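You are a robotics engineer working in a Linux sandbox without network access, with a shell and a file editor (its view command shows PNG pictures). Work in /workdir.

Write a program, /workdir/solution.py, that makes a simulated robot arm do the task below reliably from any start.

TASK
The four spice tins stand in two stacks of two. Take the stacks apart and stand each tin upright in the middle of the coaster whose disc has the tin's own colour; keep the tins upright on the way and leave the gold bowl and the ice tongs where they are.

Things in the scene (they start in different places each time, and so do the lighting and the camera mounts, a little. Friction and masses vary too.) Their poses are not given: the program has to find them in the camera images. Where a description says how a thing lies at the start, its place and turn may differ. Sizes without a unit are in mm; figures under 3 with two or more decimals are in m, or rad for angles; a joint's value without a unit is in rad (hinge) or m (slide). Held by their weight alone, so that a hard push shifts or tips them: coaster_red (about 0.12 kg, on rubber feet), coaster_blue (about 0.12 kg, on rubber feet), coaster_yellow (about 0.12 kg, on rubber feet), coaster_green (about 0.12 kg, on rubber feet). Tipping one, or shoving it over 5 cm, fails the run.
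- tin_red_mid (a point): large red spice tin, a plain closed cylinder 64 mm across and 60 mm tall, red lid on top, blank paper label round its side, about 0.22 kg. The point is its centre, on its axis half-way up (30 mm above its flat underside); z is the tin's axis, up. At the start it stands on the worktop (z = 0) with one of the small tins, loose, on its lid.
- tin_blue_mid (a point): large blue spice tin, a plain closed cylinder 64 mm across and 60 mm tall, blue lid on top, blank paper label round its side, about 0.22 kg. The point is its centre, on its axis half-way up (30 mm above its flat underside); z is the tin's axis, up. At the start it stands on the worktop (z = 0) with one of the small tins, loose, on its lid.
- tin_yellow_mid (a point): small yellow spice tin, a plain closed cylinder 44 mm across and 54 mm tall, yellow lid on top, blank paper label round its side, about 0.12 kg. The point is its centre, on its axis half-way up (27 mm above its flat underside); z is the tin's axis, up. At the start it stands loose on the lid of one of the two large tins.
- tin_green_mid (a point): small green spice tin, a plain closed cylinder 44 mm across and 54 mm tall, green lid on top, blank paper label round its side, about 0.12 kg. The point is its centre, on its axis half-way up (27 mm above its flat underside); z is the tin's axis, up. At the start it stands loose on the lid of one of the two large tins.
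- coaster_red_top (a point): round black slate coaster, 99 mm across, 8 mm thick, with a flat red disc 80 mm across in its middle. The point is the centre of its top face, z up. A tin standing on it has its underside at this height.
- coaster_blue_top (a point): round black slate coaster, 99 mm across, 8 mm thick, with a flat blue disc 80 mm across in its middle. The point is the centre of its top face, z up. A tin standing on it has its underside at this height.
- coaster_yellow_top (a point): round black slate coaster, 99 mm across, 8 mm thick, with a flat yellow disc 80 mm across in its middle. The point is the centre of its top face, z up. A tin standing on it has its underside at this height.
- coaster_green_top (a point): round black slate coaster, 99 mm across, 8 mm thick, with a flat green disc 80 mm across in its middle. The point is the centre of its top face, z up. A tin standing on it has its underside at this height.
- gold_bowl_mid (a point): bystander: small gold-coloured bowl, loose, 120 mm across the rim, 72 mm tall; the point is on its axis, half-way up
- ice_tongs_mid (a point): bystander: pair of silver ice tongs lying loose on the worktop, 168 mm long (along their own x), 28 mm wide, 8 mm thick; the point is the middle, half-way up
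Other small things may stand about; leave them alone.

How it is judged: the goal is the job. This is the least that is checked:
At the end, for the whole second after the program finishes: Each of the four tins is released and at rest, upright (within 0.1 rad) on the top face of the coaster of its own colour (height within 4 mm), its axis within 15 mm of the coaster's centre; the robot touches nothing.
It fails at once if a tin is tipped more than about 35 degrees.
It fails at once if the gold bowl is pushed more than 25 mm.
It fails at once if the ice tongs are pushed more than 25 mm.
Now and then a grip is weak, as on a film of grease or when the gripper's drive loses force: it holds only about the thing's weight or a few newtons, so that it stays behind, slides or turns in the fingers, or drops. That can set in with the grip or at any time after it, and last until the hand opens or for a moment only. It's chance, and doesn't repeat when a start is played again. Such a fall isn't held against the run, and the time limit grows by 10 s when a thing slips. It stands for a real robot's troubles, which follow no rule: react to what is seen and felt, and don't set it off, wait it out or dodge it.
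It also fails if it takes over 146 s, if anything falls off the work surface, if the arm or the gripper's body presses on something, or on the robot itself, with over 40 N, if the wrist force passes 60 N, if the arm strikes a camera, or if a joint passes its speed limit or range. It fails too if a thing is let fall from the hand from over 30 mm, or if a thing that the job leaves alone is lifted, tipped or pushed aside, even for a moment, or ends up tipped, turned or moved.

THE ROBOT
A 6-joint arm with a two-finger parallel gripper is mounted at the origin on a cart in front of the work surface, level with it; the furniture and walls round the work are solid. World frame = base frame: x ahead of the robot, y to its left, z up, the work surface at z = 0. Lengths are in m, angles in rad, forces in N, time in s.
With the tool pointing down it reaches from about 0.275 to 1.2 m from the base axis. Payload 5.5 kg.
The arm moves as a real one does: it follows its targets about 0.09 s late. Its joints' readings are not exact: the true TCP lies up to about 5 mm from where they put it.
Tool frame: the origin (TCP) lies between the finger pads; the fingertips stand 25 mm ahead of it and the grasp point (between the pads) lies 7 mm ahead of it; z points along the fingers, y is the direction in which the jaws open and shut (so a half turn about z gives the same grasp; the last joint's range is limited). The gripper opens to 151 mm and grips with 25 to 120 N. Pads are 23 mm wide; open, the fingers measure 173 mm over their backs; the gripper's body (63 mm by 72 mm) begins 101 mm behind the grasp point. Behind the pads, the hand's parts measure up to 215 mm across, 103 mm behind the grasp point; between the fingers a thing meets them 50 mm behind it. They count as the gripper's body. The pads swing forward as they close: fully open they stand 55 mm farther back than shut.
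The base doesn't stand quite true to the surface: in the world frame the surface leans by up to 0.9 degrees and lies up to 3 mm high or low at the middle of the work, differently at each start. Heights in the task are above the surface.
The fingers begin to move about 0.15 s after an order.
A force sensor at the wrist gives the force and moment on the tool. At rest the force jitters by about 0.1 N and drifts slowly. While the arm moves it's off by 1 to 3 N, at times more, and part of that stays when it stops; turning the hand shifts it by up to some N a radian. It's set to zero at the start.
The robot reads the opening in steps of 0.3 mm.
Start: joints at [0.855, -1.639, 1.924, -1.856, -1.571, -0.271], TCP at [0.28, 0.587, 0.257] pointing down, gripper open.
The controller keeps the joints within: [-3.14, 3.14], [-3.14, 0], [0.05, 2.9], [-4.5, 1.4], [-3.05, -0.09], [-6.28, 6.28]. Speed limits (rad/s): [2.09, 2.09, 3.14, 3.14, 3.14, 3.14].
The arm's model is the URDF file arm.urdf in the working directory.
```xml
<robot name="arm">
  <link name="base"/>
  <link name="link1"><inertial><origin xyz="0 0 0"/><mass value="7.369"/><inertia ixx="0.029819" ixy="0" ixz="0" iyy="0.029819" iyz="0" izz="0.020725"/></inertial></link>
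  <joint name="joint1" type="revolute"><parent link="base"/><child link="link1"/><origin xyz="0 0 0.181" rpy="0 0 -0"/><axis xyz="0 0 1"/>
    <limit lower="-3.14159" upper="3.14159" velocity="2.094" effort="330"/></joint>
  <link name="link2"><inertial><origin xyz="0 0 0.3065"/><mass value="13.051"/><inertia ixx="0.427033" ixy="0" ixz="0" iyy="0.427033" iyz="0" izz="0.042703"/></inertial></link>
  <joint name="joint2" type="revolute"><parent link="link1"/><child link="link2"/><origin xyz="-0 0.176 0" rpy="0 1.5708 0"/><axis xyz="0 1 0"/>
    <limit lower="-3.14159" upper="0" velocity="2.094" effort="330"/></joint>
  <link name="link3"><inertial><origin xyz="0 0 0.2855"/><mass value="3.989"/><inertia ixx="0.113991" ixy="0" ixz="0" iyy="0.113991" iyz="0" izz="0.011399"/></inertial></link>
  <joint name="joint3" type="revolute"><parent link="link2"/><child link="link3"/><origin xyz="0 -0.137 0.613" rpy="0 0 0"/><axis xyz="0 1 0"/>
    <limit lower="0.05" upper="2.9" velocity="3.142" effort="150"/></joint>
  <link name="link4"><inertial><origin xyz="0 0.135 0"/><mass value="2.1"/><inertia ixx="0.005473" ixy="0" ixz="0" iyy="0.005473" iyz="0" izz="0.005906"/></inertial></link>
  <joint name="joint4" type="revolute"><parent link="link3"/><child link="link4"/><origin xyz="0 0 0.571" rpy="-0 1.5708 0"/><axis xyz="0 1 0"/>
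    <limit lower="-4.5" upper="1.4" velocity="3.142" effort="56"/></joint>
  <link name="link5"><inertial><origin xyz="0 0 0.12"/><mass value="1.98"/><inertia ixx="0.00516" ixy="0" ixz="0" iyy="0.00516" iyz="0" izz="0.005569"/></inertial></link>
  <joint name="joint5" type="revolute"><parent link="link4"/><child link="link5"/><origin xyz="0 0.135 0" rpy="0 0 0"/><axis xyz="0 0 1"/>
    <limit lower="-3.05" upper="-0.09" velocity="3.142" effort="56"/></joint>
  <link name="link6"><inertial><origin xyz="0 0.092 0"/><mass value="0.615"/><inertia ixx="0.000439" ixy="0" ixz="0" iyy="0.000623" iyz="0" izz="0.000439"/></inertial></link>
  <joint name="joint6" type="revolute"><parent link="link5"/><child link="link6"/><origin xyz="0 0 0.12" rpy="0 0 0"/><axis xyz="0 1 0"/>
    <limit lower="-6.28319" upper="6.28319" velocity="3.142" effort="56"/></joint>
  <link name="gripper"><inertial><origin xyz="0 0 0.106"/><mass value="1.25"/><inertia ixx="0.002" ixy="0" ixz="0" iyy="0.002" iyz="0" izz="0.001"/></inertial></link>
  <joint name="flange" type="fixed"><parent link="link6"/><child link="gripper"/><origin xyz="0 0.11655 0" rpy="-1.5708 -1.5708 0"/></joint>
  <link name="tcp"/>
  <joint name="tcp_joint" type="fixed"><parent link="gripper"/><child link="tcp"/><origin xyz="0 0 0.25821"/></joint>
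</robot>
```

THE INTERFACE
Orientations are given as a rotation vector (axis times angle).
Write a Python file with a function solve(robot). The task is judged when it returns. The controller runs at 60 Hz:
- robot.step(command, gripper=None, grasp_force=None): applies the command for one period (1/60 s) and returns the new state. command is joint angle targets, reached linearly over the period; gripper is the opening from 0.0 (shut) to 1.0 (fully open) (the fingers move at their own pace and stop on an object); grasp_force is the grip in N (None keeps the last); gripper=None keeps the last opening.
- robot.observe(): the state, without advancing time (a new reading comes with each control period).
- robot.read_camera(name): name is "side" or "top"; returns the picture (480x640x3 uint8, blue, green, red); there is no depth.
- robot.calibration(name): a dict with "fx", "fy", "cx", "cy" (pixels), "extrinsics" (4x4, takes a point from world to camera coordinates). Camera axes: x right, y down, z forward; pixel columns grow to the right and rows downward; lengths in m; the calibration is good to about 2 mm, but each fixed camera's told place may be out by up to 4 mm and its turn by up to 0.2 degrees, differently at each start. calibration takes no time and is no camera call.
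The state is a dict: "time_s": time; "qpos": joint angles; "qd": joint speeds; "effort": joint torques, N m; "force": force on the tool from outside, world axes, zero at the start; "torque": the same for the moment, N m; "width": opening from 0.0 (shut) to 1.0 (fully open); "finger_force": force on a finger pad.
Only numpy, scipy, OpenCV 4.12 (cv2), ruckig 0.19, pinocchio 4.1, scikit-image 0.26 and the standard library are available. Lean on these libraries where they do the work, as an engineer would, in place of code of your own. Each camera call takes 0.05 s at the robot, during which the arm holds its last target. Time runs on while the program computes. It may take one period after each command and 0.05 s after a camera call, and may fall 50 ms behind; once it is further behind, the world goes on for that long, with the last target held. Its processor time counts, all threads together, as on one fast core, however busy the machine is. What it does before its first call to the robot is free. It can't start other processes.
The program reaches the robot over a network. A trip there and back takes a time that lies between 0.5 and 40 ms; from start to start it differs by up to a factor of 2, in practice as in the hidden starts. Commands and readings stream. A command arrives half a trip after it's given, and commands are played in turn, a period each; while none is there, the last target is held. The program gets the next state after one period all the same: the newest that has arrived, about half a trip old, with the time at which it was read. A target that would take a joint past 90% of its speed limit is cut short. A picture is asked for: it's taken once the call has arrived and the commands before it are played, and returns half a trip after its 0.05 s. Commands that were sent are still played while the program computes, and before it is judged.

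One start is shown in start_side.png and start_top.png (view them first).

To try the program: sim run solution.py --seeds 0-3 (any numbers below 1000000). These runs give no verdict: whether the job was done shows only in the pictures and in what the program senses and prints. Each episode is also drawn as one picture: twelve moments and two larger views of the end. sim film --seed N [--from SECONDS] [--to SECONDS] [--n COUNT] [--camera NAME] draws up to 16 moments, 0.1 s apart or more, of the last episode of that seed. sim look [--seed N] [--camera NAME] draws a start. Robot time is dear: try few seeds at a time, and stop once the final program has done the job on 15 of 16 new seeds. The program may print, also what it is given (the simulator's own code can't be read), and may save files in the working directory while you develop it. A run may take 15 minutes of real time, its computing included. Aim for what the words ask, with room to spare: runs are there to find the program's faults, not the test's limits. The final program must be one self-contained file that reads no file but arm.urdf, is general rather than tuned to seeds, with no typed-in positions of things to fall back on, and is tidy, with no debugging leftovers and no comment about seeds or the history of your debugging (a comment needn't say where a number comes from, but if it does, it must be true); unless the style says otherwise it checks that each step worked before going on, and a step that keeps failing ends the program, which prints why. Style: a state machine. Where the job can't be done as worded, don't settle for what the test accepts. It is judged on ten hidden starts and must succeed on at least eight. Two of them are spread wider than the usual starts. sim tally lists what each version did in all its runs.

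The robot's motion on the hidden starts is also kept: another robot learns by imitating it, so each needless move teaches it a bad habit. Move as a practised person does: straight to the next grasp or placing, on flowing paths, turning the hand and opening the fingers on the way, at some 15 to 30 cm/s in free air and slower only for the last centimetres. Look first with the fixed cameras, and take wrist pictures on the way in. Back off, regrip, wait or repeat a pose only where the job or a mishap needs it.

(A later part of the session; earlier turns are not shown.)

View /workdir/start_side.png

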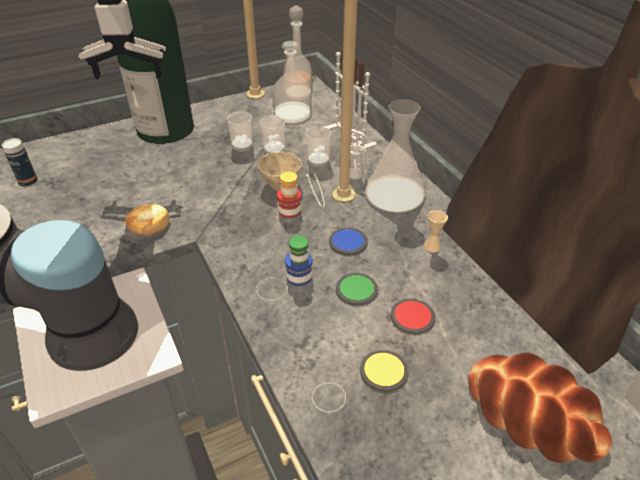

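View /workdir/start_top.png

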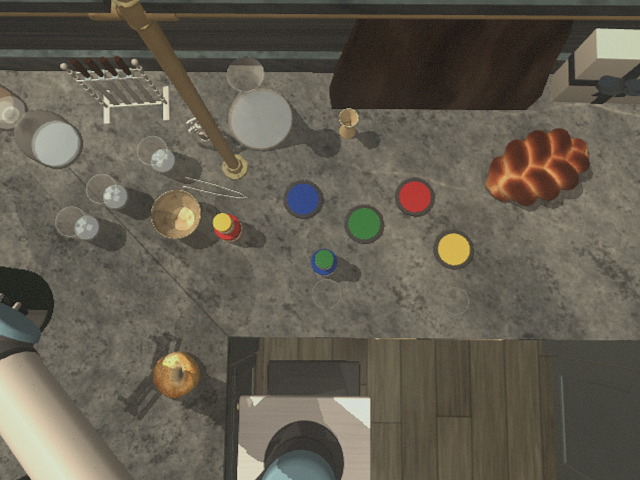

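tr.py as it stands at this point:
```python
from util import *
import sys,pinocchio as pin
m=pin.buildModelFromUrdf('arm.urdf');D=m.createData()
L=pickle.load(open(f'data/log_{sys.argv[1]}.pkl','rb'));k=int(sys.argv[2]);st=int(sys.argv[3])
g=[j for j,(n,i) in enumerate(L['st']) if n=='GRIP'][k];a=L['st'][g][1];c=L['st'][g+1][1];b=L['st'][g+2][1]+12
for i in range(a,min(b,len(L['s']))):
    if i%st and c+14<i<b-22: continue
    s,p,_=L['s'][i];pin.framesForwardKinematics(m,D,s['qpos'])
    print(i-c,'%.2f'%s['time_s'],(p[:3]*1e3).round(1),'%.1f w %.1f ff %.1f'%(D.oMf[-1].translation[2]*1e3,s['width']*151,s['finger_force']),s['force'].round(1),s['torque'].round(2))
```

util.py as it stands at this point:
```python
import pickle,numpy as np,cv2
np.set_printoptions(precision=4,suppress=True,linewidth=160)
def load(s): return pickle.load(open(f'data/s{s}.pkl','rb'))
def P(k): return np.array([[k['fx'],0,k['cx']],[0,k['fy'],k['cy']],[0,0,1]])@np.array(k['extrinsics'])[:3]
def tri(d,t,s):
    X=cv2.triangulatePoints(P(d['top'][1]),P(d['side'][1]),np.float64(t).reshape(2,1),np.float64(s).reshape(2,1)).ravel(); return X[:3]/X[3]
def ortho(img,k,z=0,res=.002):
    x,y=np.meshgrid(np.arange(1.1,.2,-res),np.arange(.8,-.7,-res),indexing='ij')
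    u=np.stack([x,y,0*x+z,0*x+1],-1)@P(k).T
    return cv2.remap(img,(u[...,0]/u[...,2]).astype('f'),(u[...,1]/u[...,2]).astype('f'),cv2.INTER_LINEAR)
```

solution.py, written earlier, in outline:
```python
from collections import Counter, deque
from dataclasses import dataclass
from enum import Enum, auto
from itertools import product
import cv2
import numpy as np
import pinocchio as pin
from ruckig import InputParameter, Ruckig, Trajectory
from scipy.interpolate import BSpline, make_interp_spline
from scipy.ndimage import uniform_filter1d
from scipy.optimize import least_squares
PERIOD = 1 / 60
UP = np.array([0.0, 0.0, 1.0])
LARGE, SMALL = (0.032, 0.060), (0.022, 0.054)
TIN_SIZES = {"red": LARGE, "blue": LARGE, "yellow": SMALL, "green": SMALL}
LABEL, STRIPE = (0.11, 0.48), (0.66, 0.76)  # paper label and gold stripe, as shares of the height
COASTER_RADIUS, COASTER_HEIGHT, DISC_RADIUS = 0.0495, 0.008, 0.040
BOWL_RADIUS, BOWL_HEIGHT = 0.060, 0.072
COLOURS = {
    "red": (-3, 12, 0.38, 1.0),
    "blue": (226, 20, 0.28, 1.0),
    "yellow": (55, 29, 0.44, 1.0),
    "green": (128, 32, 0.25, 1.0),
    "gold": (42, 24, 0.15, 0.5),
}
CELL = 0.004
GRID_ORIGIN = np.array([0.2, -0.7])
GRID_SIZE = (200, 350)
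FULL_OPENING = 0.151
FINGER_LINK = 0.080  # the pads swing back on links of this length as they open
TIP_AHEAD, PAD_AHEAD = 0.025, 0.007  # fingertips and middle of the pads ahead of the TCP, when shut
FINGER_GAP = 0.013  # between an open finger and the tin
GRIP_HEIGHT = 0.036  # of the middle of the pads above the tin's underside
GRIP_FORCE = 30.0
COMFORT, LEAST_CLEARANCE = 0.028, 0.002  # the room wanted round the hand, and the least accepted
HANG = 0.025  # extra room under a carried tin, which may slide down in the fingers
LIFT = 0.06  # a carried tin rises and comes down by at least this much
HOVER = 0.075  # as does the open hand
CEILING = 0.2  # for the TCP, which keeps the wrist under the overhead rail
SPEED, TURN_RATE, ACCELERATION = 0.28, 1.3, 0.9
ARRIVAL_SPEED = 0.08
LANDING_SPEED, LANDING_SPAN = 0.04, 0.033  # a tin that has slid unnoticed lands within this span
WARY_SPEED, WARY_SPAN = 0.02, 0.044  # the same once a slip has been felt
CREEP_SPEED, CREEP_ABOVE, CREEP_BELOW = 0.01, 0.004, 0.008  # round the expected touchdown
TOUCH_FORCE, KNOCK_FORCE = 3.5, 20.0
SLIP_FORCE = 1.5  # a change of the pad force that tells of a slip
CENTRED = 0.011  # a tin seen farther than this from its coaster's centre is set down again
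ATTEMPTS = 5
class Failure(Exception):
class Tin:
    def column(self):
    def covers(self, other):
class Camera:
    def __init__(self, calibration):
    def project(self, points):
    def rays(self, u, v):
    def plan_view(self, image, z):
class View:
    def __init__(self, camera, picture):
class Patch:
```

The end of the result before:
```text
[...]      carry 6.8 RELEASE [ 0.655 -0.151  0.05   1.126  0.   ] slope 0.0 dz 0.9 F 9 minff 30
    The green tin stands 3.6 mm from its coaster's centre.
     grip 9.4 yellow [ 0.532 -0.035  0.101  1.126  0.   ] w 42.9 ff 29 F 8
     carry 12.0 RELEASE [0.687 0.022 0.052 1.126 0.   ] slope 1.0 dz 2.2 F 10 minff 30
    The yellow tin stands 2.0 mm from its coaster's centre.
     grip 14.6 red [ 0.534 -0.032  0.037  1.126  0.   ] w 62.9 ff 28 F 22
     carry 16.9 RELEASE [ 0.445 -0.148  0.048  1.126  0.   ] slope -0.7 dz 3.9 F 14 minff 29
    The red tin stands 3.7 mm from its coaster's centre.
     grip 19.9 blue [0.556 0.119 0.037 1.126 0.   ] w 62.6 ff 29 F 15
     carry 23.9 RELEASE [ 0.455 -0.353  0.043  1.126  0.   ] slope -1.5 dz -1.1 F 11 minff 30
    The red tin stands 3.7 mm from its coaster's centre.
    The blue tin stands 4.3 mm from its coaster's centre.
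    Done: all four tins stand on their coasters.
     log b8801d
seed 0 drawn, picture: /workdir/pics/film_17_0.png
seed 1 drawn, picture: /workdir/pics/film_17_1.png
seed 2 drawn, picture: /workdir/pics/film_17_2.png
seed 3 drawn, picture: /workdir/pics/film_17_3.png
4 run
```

```bash
cd /workdir; python3 tr.py 7da459 0 4 | awk 'NR>24'
cat > tsight.py <<'E'
from util import *
from solution import *
import sys
R=[]
for h in sys.argv[1:]:
    L=pickle.load(open(f'data/log_{h}.pkl','rb'));C={c:Camera(k) for c,k in L['cal'].items()}
    V=[View(C[n],im) for n,im in L['im']];sc=Scene(V[:2])
    for i in range(2,len(V),2):
        print(h,i//2,' | '.join(t.colour[0]+' '+' '.join('%.2f(%.0f)'%(s[0],1e3*np.linalg.norm(b-sc.coasters[t.colour])) for b,s in (sc.fit_tin([v],t,sc.coasters[t.colour]) for v in V[i:i+2])) for t in sc.tins))
    R.append(np.vstack([L['im'][-2][1][110:350,200:560],L['im'][-1][1][170:440,180:540]]))
cv2.imwrite('a.png',cv2.resize(np.hstack(R),None,fx=1.4,fy=1.4))
E
python3 tsight.py 8d8f24 7da459 73a42d b8801d
```

View /workdir/a.png

```text
3 3.48 [428.  137.8 102.8] 102.9 w 42.6 ff 30.1 [ 1.4 -0.5  2.8] [-0.33 -0.5   0.01]
4 3.50 [428.  137.8 103.1] 102.9 w 42.6 ff 30.1 [ 1.4 -0.5  2.5] [-0.33 -0.5  -0.  ]
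5 3.52 [428.  137.8 103.5] 102.9 w 42.4 ff 30.2 [ 1.2 -0.5  2.2] [-0.32 -0.49  0.01]
6 3.53 [428.  137.8 104.2] 102.9 w 42.4 ff 30.3 [ 1.1 -0.4  1.3] [-0.29 -0.48 -0.  ]
7 3.55 [428.  137.8 105. ] 103.0 w 42.4 ff 30.5 [ 1.1 -0.1 -0.3] [-0.17 -0.3   0.  ]
8 3.57 [428.  137.7 106.1] 103.1 w 42.4 ff 30.7 [-0.1  0.2 -2.3] [-0.01 -0.01  0.  ]
9 3.58 [428.  137.7 107.5] 103.2 w 42.4 ff 30.7 [-0.1  0.1 -2.6] [-0.02  0.01  0.01]
10 3.60 [428.  137.7 109.1] 103.5 w 42.4 ff 30.7 [ 0.   0.2 -3.1] [-0.01  0.02 -0.  ]
11 3.62 [428.  137.7 111. ] 104.0 w 42.4 ff 30.7 [ 0.2  0.1 -3.2] [-0.01  0.02  0.01]
12 3.63 [428.  137.7 113.1] 104.7 w 42.4 ff 30.7 [ 0.3  0.1 -3.6] [-0.02  0.02  0.  ]
13 3.65 [428.  137.7 115.5] 105.6 w 42.4 ff 30.7 [ 0.1  0.2 -3.9] [-0.01  0.01 -0.  ]
14 3.67 [428.  137.7 118.1] 106.7 w 42.4 ff 30.7 [-0.5  0.3 -3.7] [-0.01  0.01  0.  ]
18 3.73 [428.2 137.5 129.5] 113.8 w 42.4 ff 30.7 [ 0.3  0.5 -3.3] [-0.01  0.01  0.  ]
22 3.80 [428.7 136.6 141. ] 124.0 w 42.4 ff 30.7 [ 0.8  0.  -1.8] [ 0.02  0.03 -0.  ]
26 3.87 [430.2 134.3 149.4] 135.4 w 42.4 ff 30.7 [-0.7  0.6 -1.6] [0.06 0.05 0.  ]
30 3.93 [432.9 130.1 153.6] 145.3 w 42.4 ff 30.7 [-1.6  0.9 -1.5] [ 0.12  0.08 -0.01]
34 4.00 [437.6 122.7 155.2] 151.6 w 42.4 ff 29.6 [-1.4  1.7 -0.5] [0.25 0.21 0.01]
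38 4.07 [444.7 111.7 154.3] 154.4 w 42.4 ff 29.6 [-0.9  2.4  0.1] [0.26 0.2  0.01]
42 4.13 [453.6  97.6 151.6] 154.7 w 42.4 ff 29.6 [-0.7  2.2 -0. ] [ 0.26  0.19 -0.  ]
46 4.20 [463.4  82.2 147.8] 152.9 w 42.4 ff 29.6 [-0.9  0.6 -0.4] [ 0.16  0.12 -0.01]
50 4.27 [473.2  66.9 143.8] 149.6 w 42.4 ff 29.6 [ 1.2 -0.1 -0.7] [0.03 0.03 0.  ]
54 4.33 [483.   51.5 139.7] 145.7 w 42.6 ff 24.8 [-0.3 -0.5  0.1] [-0.01  0.01 -0.  ]
58 4.40 [492.8  36.2 135.6] 141.6 w 42.6 ff 24.3 [-0.4  0.8  0.5] [-0.02 -0.   -0.  ]
62 4.47 [502.6  20.8 131.6] 137.5 w 42.6 ff 24.3 [ 0.3  0.5 -1.5] [-0.02  0.01 -0.  ]
66 4.53 [512.4   5.5 127.5] 133.4 w 42.6 ff 24.3 [ 1.   0.3 -0.6] [-0.02  0.01 -0.  ]
70 4.60 [522.2  -9.9 123.4] 129.4 w 42.6 ff 24.3 [ 1.2 -0.5 -0.1] [-0.02  0.01  0.01]
74 4.67 [532.  -25.2 119.2] 125.3 w 42.6 ff 24.3 [ 1.  -0.9 -2.1] [-0.03  0.02 -0.  ]
78 4.73 [541.5 -40.1 114.4] 121.1 w 42.6 ff 24.3 [0.7 0.2 0.2] [-0.03  0.    0.01]
82 4.80 [548.8 -51.5 109.4] 116.6 w 42.6 ff 24.3 [ 0.3 -0.9 -0.3] [-0.17 -0.09  0.01]
86 4.87 [553.6 -59.  104.6] 111.7 w 42.6 ff 24.3 [ 1.5 -1.1 -1.2] [-0.35 -0.21 -0.  ]
90 4.93 [556.3 -63.2  99.7] 106.8 w 42.6 ff 24.3 [ 0.6 -1.6 -1.2] [-0.31 -0.18  0.01]
94 5.00 [557.5 -65.1  95.6] 101.9 w 42.6 ff 24.3 [ 0.3 -1.7 -0.6] [-0.26 -0.15  0.01]
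98 5.07 [558.  -65.9  93.1] 97.4 w 42.6 ff 24.3 [-0.  -0.8 -1.7] [-0.17 -0.08  0.01]
102 5.13 [558.2 -66.3  91.6] 94.2 w 42.6 ff 24.3 [ 0.6 -0.1 -1.5] [-0.09 -0.04 -0.  ]
106 5.20 [558.4 -66.6  90.3] 92.1 w 42.6 ff 24.3 [-0.1  0.1 -1.4] [-0.04 -0.01 -0.  ]
110 5.27 [558.6 -66.8  89.1] 90.7 w 42.6 ff 24.3 [ 0.2  0.3 -1.6] [-0.02 -0.02  0.  ]
114 5.33 [558.7 -67.   87.9] 89.5 w 42.6 ff 24.3 [-0.3  0.1 -1.2] [-0.02  0.    0.  ]
118 5.40 [558.8 -67.2  86.7] 88.3 w 42.6 ff 24.3 [-0.1 -0.1 -1.3] [-0.02 -0.   -0.  ]
122 5.47 [558.9 -67.3  85.5] 87.1 w 42.6 ff 24.3 [-0.1  0.1 -1.1] [-0.02 -0.    0.01]
126 5.53 [559.  -67.4  84.3] 85.9 w 42.6 ff 24.3 [ 0.2  0.1 -0.9] [-0.03  0.    0.01]
130 5.60 [559.  -67.6  83. ] 84.7 w 42.6 ff 24.3 [-0.1  0.4 -1.3] [-0.03  0.   -0.01]
134 5.67 [559.1 -67.6  81.8] 83.5 w 42.6 ff 24.3 [-0.1 -0.1 -1.2] [-0.02  0.01  0.  ]
138 5.73 [559.1 -67.7  80.5] 82.3 w 42.6 ff 24.3 [-0.2  0.5 -1.2] [-0.02  0.01 -0.  ]
142 5.80 [559.2 -67.8  79.2] 81.0 w 42.6 ff 24.3 [ 0.1  0.1 -1.2] [-0.03  0.    0.  ]
146 5.87 [559.2 -67.9  77.9] 79.8 w 42.6 ff 24.3 [ 0.2  0.  -1.1] [-0.03  0.01  0.01]
150 5.93 [559.3 -67.9  76.6] 78.4 w 42.6 ff 24.3 [-0.   0.2 -1.3] [-0.02 -0.    0.01]
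154 6.00 [559.3 -68.   75.2] 77.1 w 42.6 ff 24.3 [-0.6 -0.3 -0.9] [-0.03  0.    0.01]
158 6.07 [559.3 -68.   73.9] 75.7 w 42.6 ff 24.3 [ 0.2 -0.2 -0.7] [-0.02  0.   -0.  ]
162 6.13 [559.3 -68.   72.6] 74.4 w 42.6 ff 24.3 [ 0.3  0.3 -1.3] [-0.03  0.   -0.  ]
166 6.20 [559.4 -68.1  71.2] 73.1 w 42.6 ff 24.3 [-0.3  0.4 -1. ] [-0.03  0.01  0.  ]
170 6.27 [559.4 -68.1  69.9] 71.8 w 42.6 ff 24.3 [-0.1  0.2 -0.9] [-0.03  0.01  0.01]
174 6.33 [559.4 -68.1  68.6] 70.4 w 42.6 ff 24.3 [-0.3  0.2 -1.5] [-0.02 -0.    0.  ]
178 6.40 [559.4 -68.1  67.2] 69.1 w 42.6 ff 24.3 [-0.1  0.5 -0.9] [-0.03 -0.   -0.  ]
182 6.47 [559.4 -68.1  65.9] 67.7 w 42.6 ff 24.3 [ 0.   0.1 -1.4] [-0.03  0.    0.  ]
186 6.53 [559.4 -68.2  64.6] 66.4 w 42.6 ff 24.3 [ 0.1  0.2 -1.2] [-0.02  0.    0.  ]
190 6.60 [559.4 -68.2  63.2] 65.1 w 42.6 ff 24.3 [ 0.1  0.2 -1.4] [-0.02  0.01 -0.  ]
194 6.67 [559.4 -68.2  61.9] 63.8 w 42.6 ff 24.3 [-0.1 -0.1 -0.8] [-0.03 -0.01  0.01]
198 6.73 [559.4 -68.2  60.6] 62.4 w 42.6 ff 24.3 [-0.1 -0.4 -0.8] [-0.02  0.   -0.  ]
202 6.80 [559.4 -68.2  59.2] 61.1 w 42.6 ff 24.3 [-0.2  0.4 -1.8] [-0.02  0.    0.01]
206 6.87 [559.4 -68.2  57.9] 59.7 w 42.6 ff 24.3 [ 0.4  0.4 -1.2] [-0.03  0.01  0.  ]
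210 6.93 [559.4 -68.2  56.6] 58.4 w 42.6 ff 24.3 [-0.4  0.2 -1.2] [-0.03  0.01  0.  ]
214 7.00 [559.4 -68.2  55.3] 57.1 w 42.6 ff 24.3 [ 0.   0.  -1.2] [-0.02 -0.    0.01]
218 7.07 [559.4 -68.2  54.2] 55.8 w 42.6 ff 24.3 [ 0.3 -0.2 -1.2] [-0.02  0.01  0.  ]
222 7.13 [559.4 -68.2  53.1] 54.6 w 42.6 ff 24.3 [-0.2  0.4 -0.8] [-0.02  0.01 -0.01]
226 7.20 [559.4 -68.2  52.3] 53.5 w 42.6 ff 24.3 [-0.3  0.1 -1.4] [-0.02  0.01  0.  ]
230 7.27 [559.4 -68.2  51.6] 52.5 w 42.6 ff 24.3 [ 0.  -0.3 -1.3] [-0.03  0.   -0.  ]
234 7.33 [559.4 -68.2  50.9] 51.8 w 42.6 ff 24.3 [-0.2 -0.  -1.1] [-0.03  0.02  0.01]
238 7.40 [559.4 -68.2  50.3] 51.1 w 42.6 ff 24.3 [-0.  -0.2 -1.1] [-0.03  0.02  0.  ]
242 7.47 [559.4 -68.2  49.6] 50.5 w 42.6 ff 24.3 [ 0.1 -0.1 -0.8] [-0.03  0.01  0.01]
246 7.53 [559.4 -68.2  48.9] 49.8 w 42.6 ff 24.3 [-0.2 -0.  -1.3] [-0.04  0.01  0.01]
250 7.60 [559.4 -68.2  48.3] 49.2 w 42.6 ff 24.3 [ 0.8 -0.   1.9] [-0.07 -0.29  0.01]
254 7.67 [559.4 -68.2  47.6] 48.8 w 42.6 ff 24.3 [ 1.  -0.5  2.3] [-0.08 -0.34  0.01]
258 7.73 [559.4 -68.2  46.9] 48.2 w 42.6 ff 24.2 [ 0.8 -0.4  2.7] [-0.15 -0.28  0.  ]
262 7.80 [559.4 -68.2  46.3] 47.5 w 42.6 ff 23.5 [ 0.6 -0.4  2.6] [-0.15 -0.28 -0.01]
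266 7.87 [559.4 -68.2  45.6] 46.8 w 42.6 ff 22.7 [ 0.7 -0.2  2. ] [-0.16 -0.28  0.  ]
270 7.93 [559.4 -68.2  44.9] 46.1 w 42.6 ff 21.9 [ 0.8 -0.5  2.1] [-0.16 -0.28 -0.  ]
274 8.00 [559.4 -68.2  44.3] 45.5 w 42.6 ff 20.9 [ 0.8 -0.2  2.1] [-0.16 -0.27 -0.01]
278 8.07 [559.4 -68.2  43.6] 44.8 w 42.6 ff 19.9 [0.6 0.1 1.7] [-0.16 -0.27 -0.01]
282 8.13 [559.4 -68.2  42.9] 44.1 w 42.6 ff 18.9 [ 1.  -0.2  1.7] [-0.15 -0.27  0.01]
286 8.20 [559.4 -68.2  42.3] 43.4 w 42.4 ff 23.2 [1.  0.1 1.8] [-0.15 -0.28  0.  ]
290 8.27 [559.4 -68.2  41.6] 42.8 w 42.4 ff 24.2 [ 0.7 -0.2  1.9] [-0.16 -0.27  0.01]
292 8.30 [559.4 -68.2  41.3] 42.5 w 42.4 ff 24.3 [ 0.6 -0.1  2.3] [-0.16 -0.27  0.01]
293 8.32 [559.4 -68.2  41.1] 42.3 w 42.1 ff 24.3 [ 0.6 -0.4  2. ] [-0.16 -0.27  0.01]
294 8.33 [559.4 -68.2  41. ] 42.1 w 42.1 ff 24.3 [ 0.7 -0.4  2. ] [-0.16 -0.28 -0.01]
295 8.35 [559.4 -68.2  40.9] 42.0 w 42.1 ff 24.3 [ 0.7 -0.3  1.9] [-0.16 -0.29 -0.  ]
296 8.37 [559.4 -68.2  40.7] 41.8 w 42.1 ff 24.3 [ 0.6 -0.4  2.2] [-0.17 -0.29  0.  ]
297 8.38 [559.4 -68.2  40.6] 41.6 w 42.1 ff 24.3 [ 0.7 -0.4  2.3] [-0.16 -0.28  0.  ]
298 8.40 [559.4 -68.2  40.5] 41.5 w 42.1 ff 24.3 [ 1.  -0.4  2.1] [-0.15 -0.28  0.  ]
299 8.42 [559.4 -68.2  40.4] 41.4 w 41.8 ff 29.6 [ 0.6 -0.2  5.2] [-0.1  -0.13 -0.  ]
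300 8.43 [559.4 -68.2  40.4] 41.3 w 41.8 ff 29.2 [-1.2  0.7  8.6] [ 0.2   0.6  -0.01]
301 8.45 [559.7 -68.3  41.3] 41.2 w 41.8 ff 28.9 [-2.8  1.3 12.1] [ 0.5   1.29 -0.01]
302 8.47 [559.7 -68.3  41.3] 41.1 w 41.8 ff 29.1 [-4.4  1.8 15.1] [ 0.73  1.88 -0.03]
303 8.48 [559.7 -68.3  41.3] 41.1 w 41.8 ff 29.1 [-5.1  2.2 16.1] [ 0.83  2.14 -0.02]
304 8.50 [559.7 -68.3  41.3] 41.2 w 41.8 ff 28.8 [-4.2  1.9 11.6] [ 0.7   1.83 -0.02]
305 8.52 [559.7 -68.3  41.3] 41.2 w 41.8 ff 29.4 [-3.4  1.4  7.8] [ 0.49  1.36 -0.01]
306 8.53 [559.7 -68.3  41.3] 41.3 w 41.8 ff 29.7 [-2.4  0.9  5. ] [ 0.33  0.95 -0.  ]
307 8.55 [559.7 -68.3  41.3] 41.3 w 41.8 ff 29.9 [-1.6  0.8  3.5] [0.22 0.68 0.  ]
308 8.57 [559.7 -68.3  41.3] 41.3 w 41.8 ff 30.1 [-1.4  0.5  2.5] [ 0.17  0.54 -0.  ]
309 8.58 [559.7 -68.3  41.3] 41.3 w 41.8 ff 30.1 [-1.1  0.5  2.3] [ 0.14  0.45 -0.01]
310 8.60 [559.7 -68.3  41.3] 41.4 w 41.8 ff 30.1 [-1.   0.5  2.1] [ 0.12  0.4  -0.  ]
311 8.62 [559.7 -68.3  41.3] 41.4 w 41.8 ff 30.1 [-0.9  0.4  2.1] [ 0.11  0.37 -0.01]
312 8.63 [559.7 -68.3  41.3] 41.3 w 43.4 ff 0.1 [-0.4  0.3  0.1] [-0.01  0.04  0.01]
313 8.65 [559.7 -68.3  41.3] 41.3 w 45.5 ff 0.0 [-0.   0.1  0.2] [-0.04  0.01 -0.  ]
8d8f24 1 r 0.00(8) 0.00(6) | b 0.00(4) 0.00(6) | y 0.23(1) 0.97(2) | g 0.00(0) 0.00(1)
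8d8f24 2 r 0.00(8) 0.00(6) | b 0.00(4) 0.00(6) | y 0.25(1) 0.97(2) | g 0.20(1) 0.96(2)
8d8f24 3 r 1.00(2) 0.96(3) | b 0.00(4) 0.00(6) | y 0.25(1) 0.97(2) | g 0.20(1) 0.96(2)
8d8f24 4 r 0.98(2) 0.96(3) | b 0.03(6) 0.96(3) | y 0.25(0) 0.97(2) | g 0.20(1) 0.37(2)
7da459 1 r 0.00(8) 0.00(7) | b 0.00(7) 0.00(6) | y 0.00(1) 0.00(12) | g 0.00(0) 0.95(5)
7da459 2 r 0.00(8) 0.00(7) | b 0.00(7) 0.00(6) | y 0.00(2) 0.94(4) | g 0.00(0) 0.94(5)
7da459 3 r 0.00(8) 0.00(7) | b 0.30(4) 0.96(6) | y 0.00(2) 0.95(5) | g 0.00(4) 0.95(5)
7da459 4 r 0.22(6) 0.94(7) | b 0.30(4) 0.96(6) | y 0.00(2) 1.00(2) | g 0.00(4) 0.42(7)
73a42d 1 r 0.00(5) 0.00(6) | b 0.00(9) 0.01(7) | y 0.00(0) 0.83(21) | g 0.05(3) 0.98(5)
73a42d 2 r 0.00(5) 0.00(6) | b 0.00(9) 0.01(7) | y 0.27(2) 0.73(4) | g 0.05(4) 0.98(5)
73a42d 3 r 0.00(5) 0.00(6) | b 0.50(4) 0.97(6) | y 0.28(2) 0.71(4) | g 0.05(4) 0.99(5)
73a42d 4 r 0.13(6) 0.96(6) | b 0.47(4) 0.97(6) | y 0.30(2) 0.92(3) | g 0.03(0) 0.98(5)
b8801d 1 r 0.00(0) 0.00(6) | b 0.00(5) 0.00(6) | y 0.22(0) 0.01(10) | g 0.13(2) 0.95(4)
b8801d 2 r 0.00(0) 0.00(6) | b 0.00(5) 0.00(6) | y 0.20(1) 0.95(2) | g 0.13(2) 0.95(4)
b8801d 3 r 0.00(1) 0.96(4) | b 0.00(5) 0.00(6) | y 0.18(2) 0.95(2) | g 0.10(2) 0.95(4)
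b8801d 4 r 0.00(2) 0.95(4) | b 0.18(7) 0.93(4) | y 0.20(2) 0.32(0) | g 0.12(2) 0.53(3)
```

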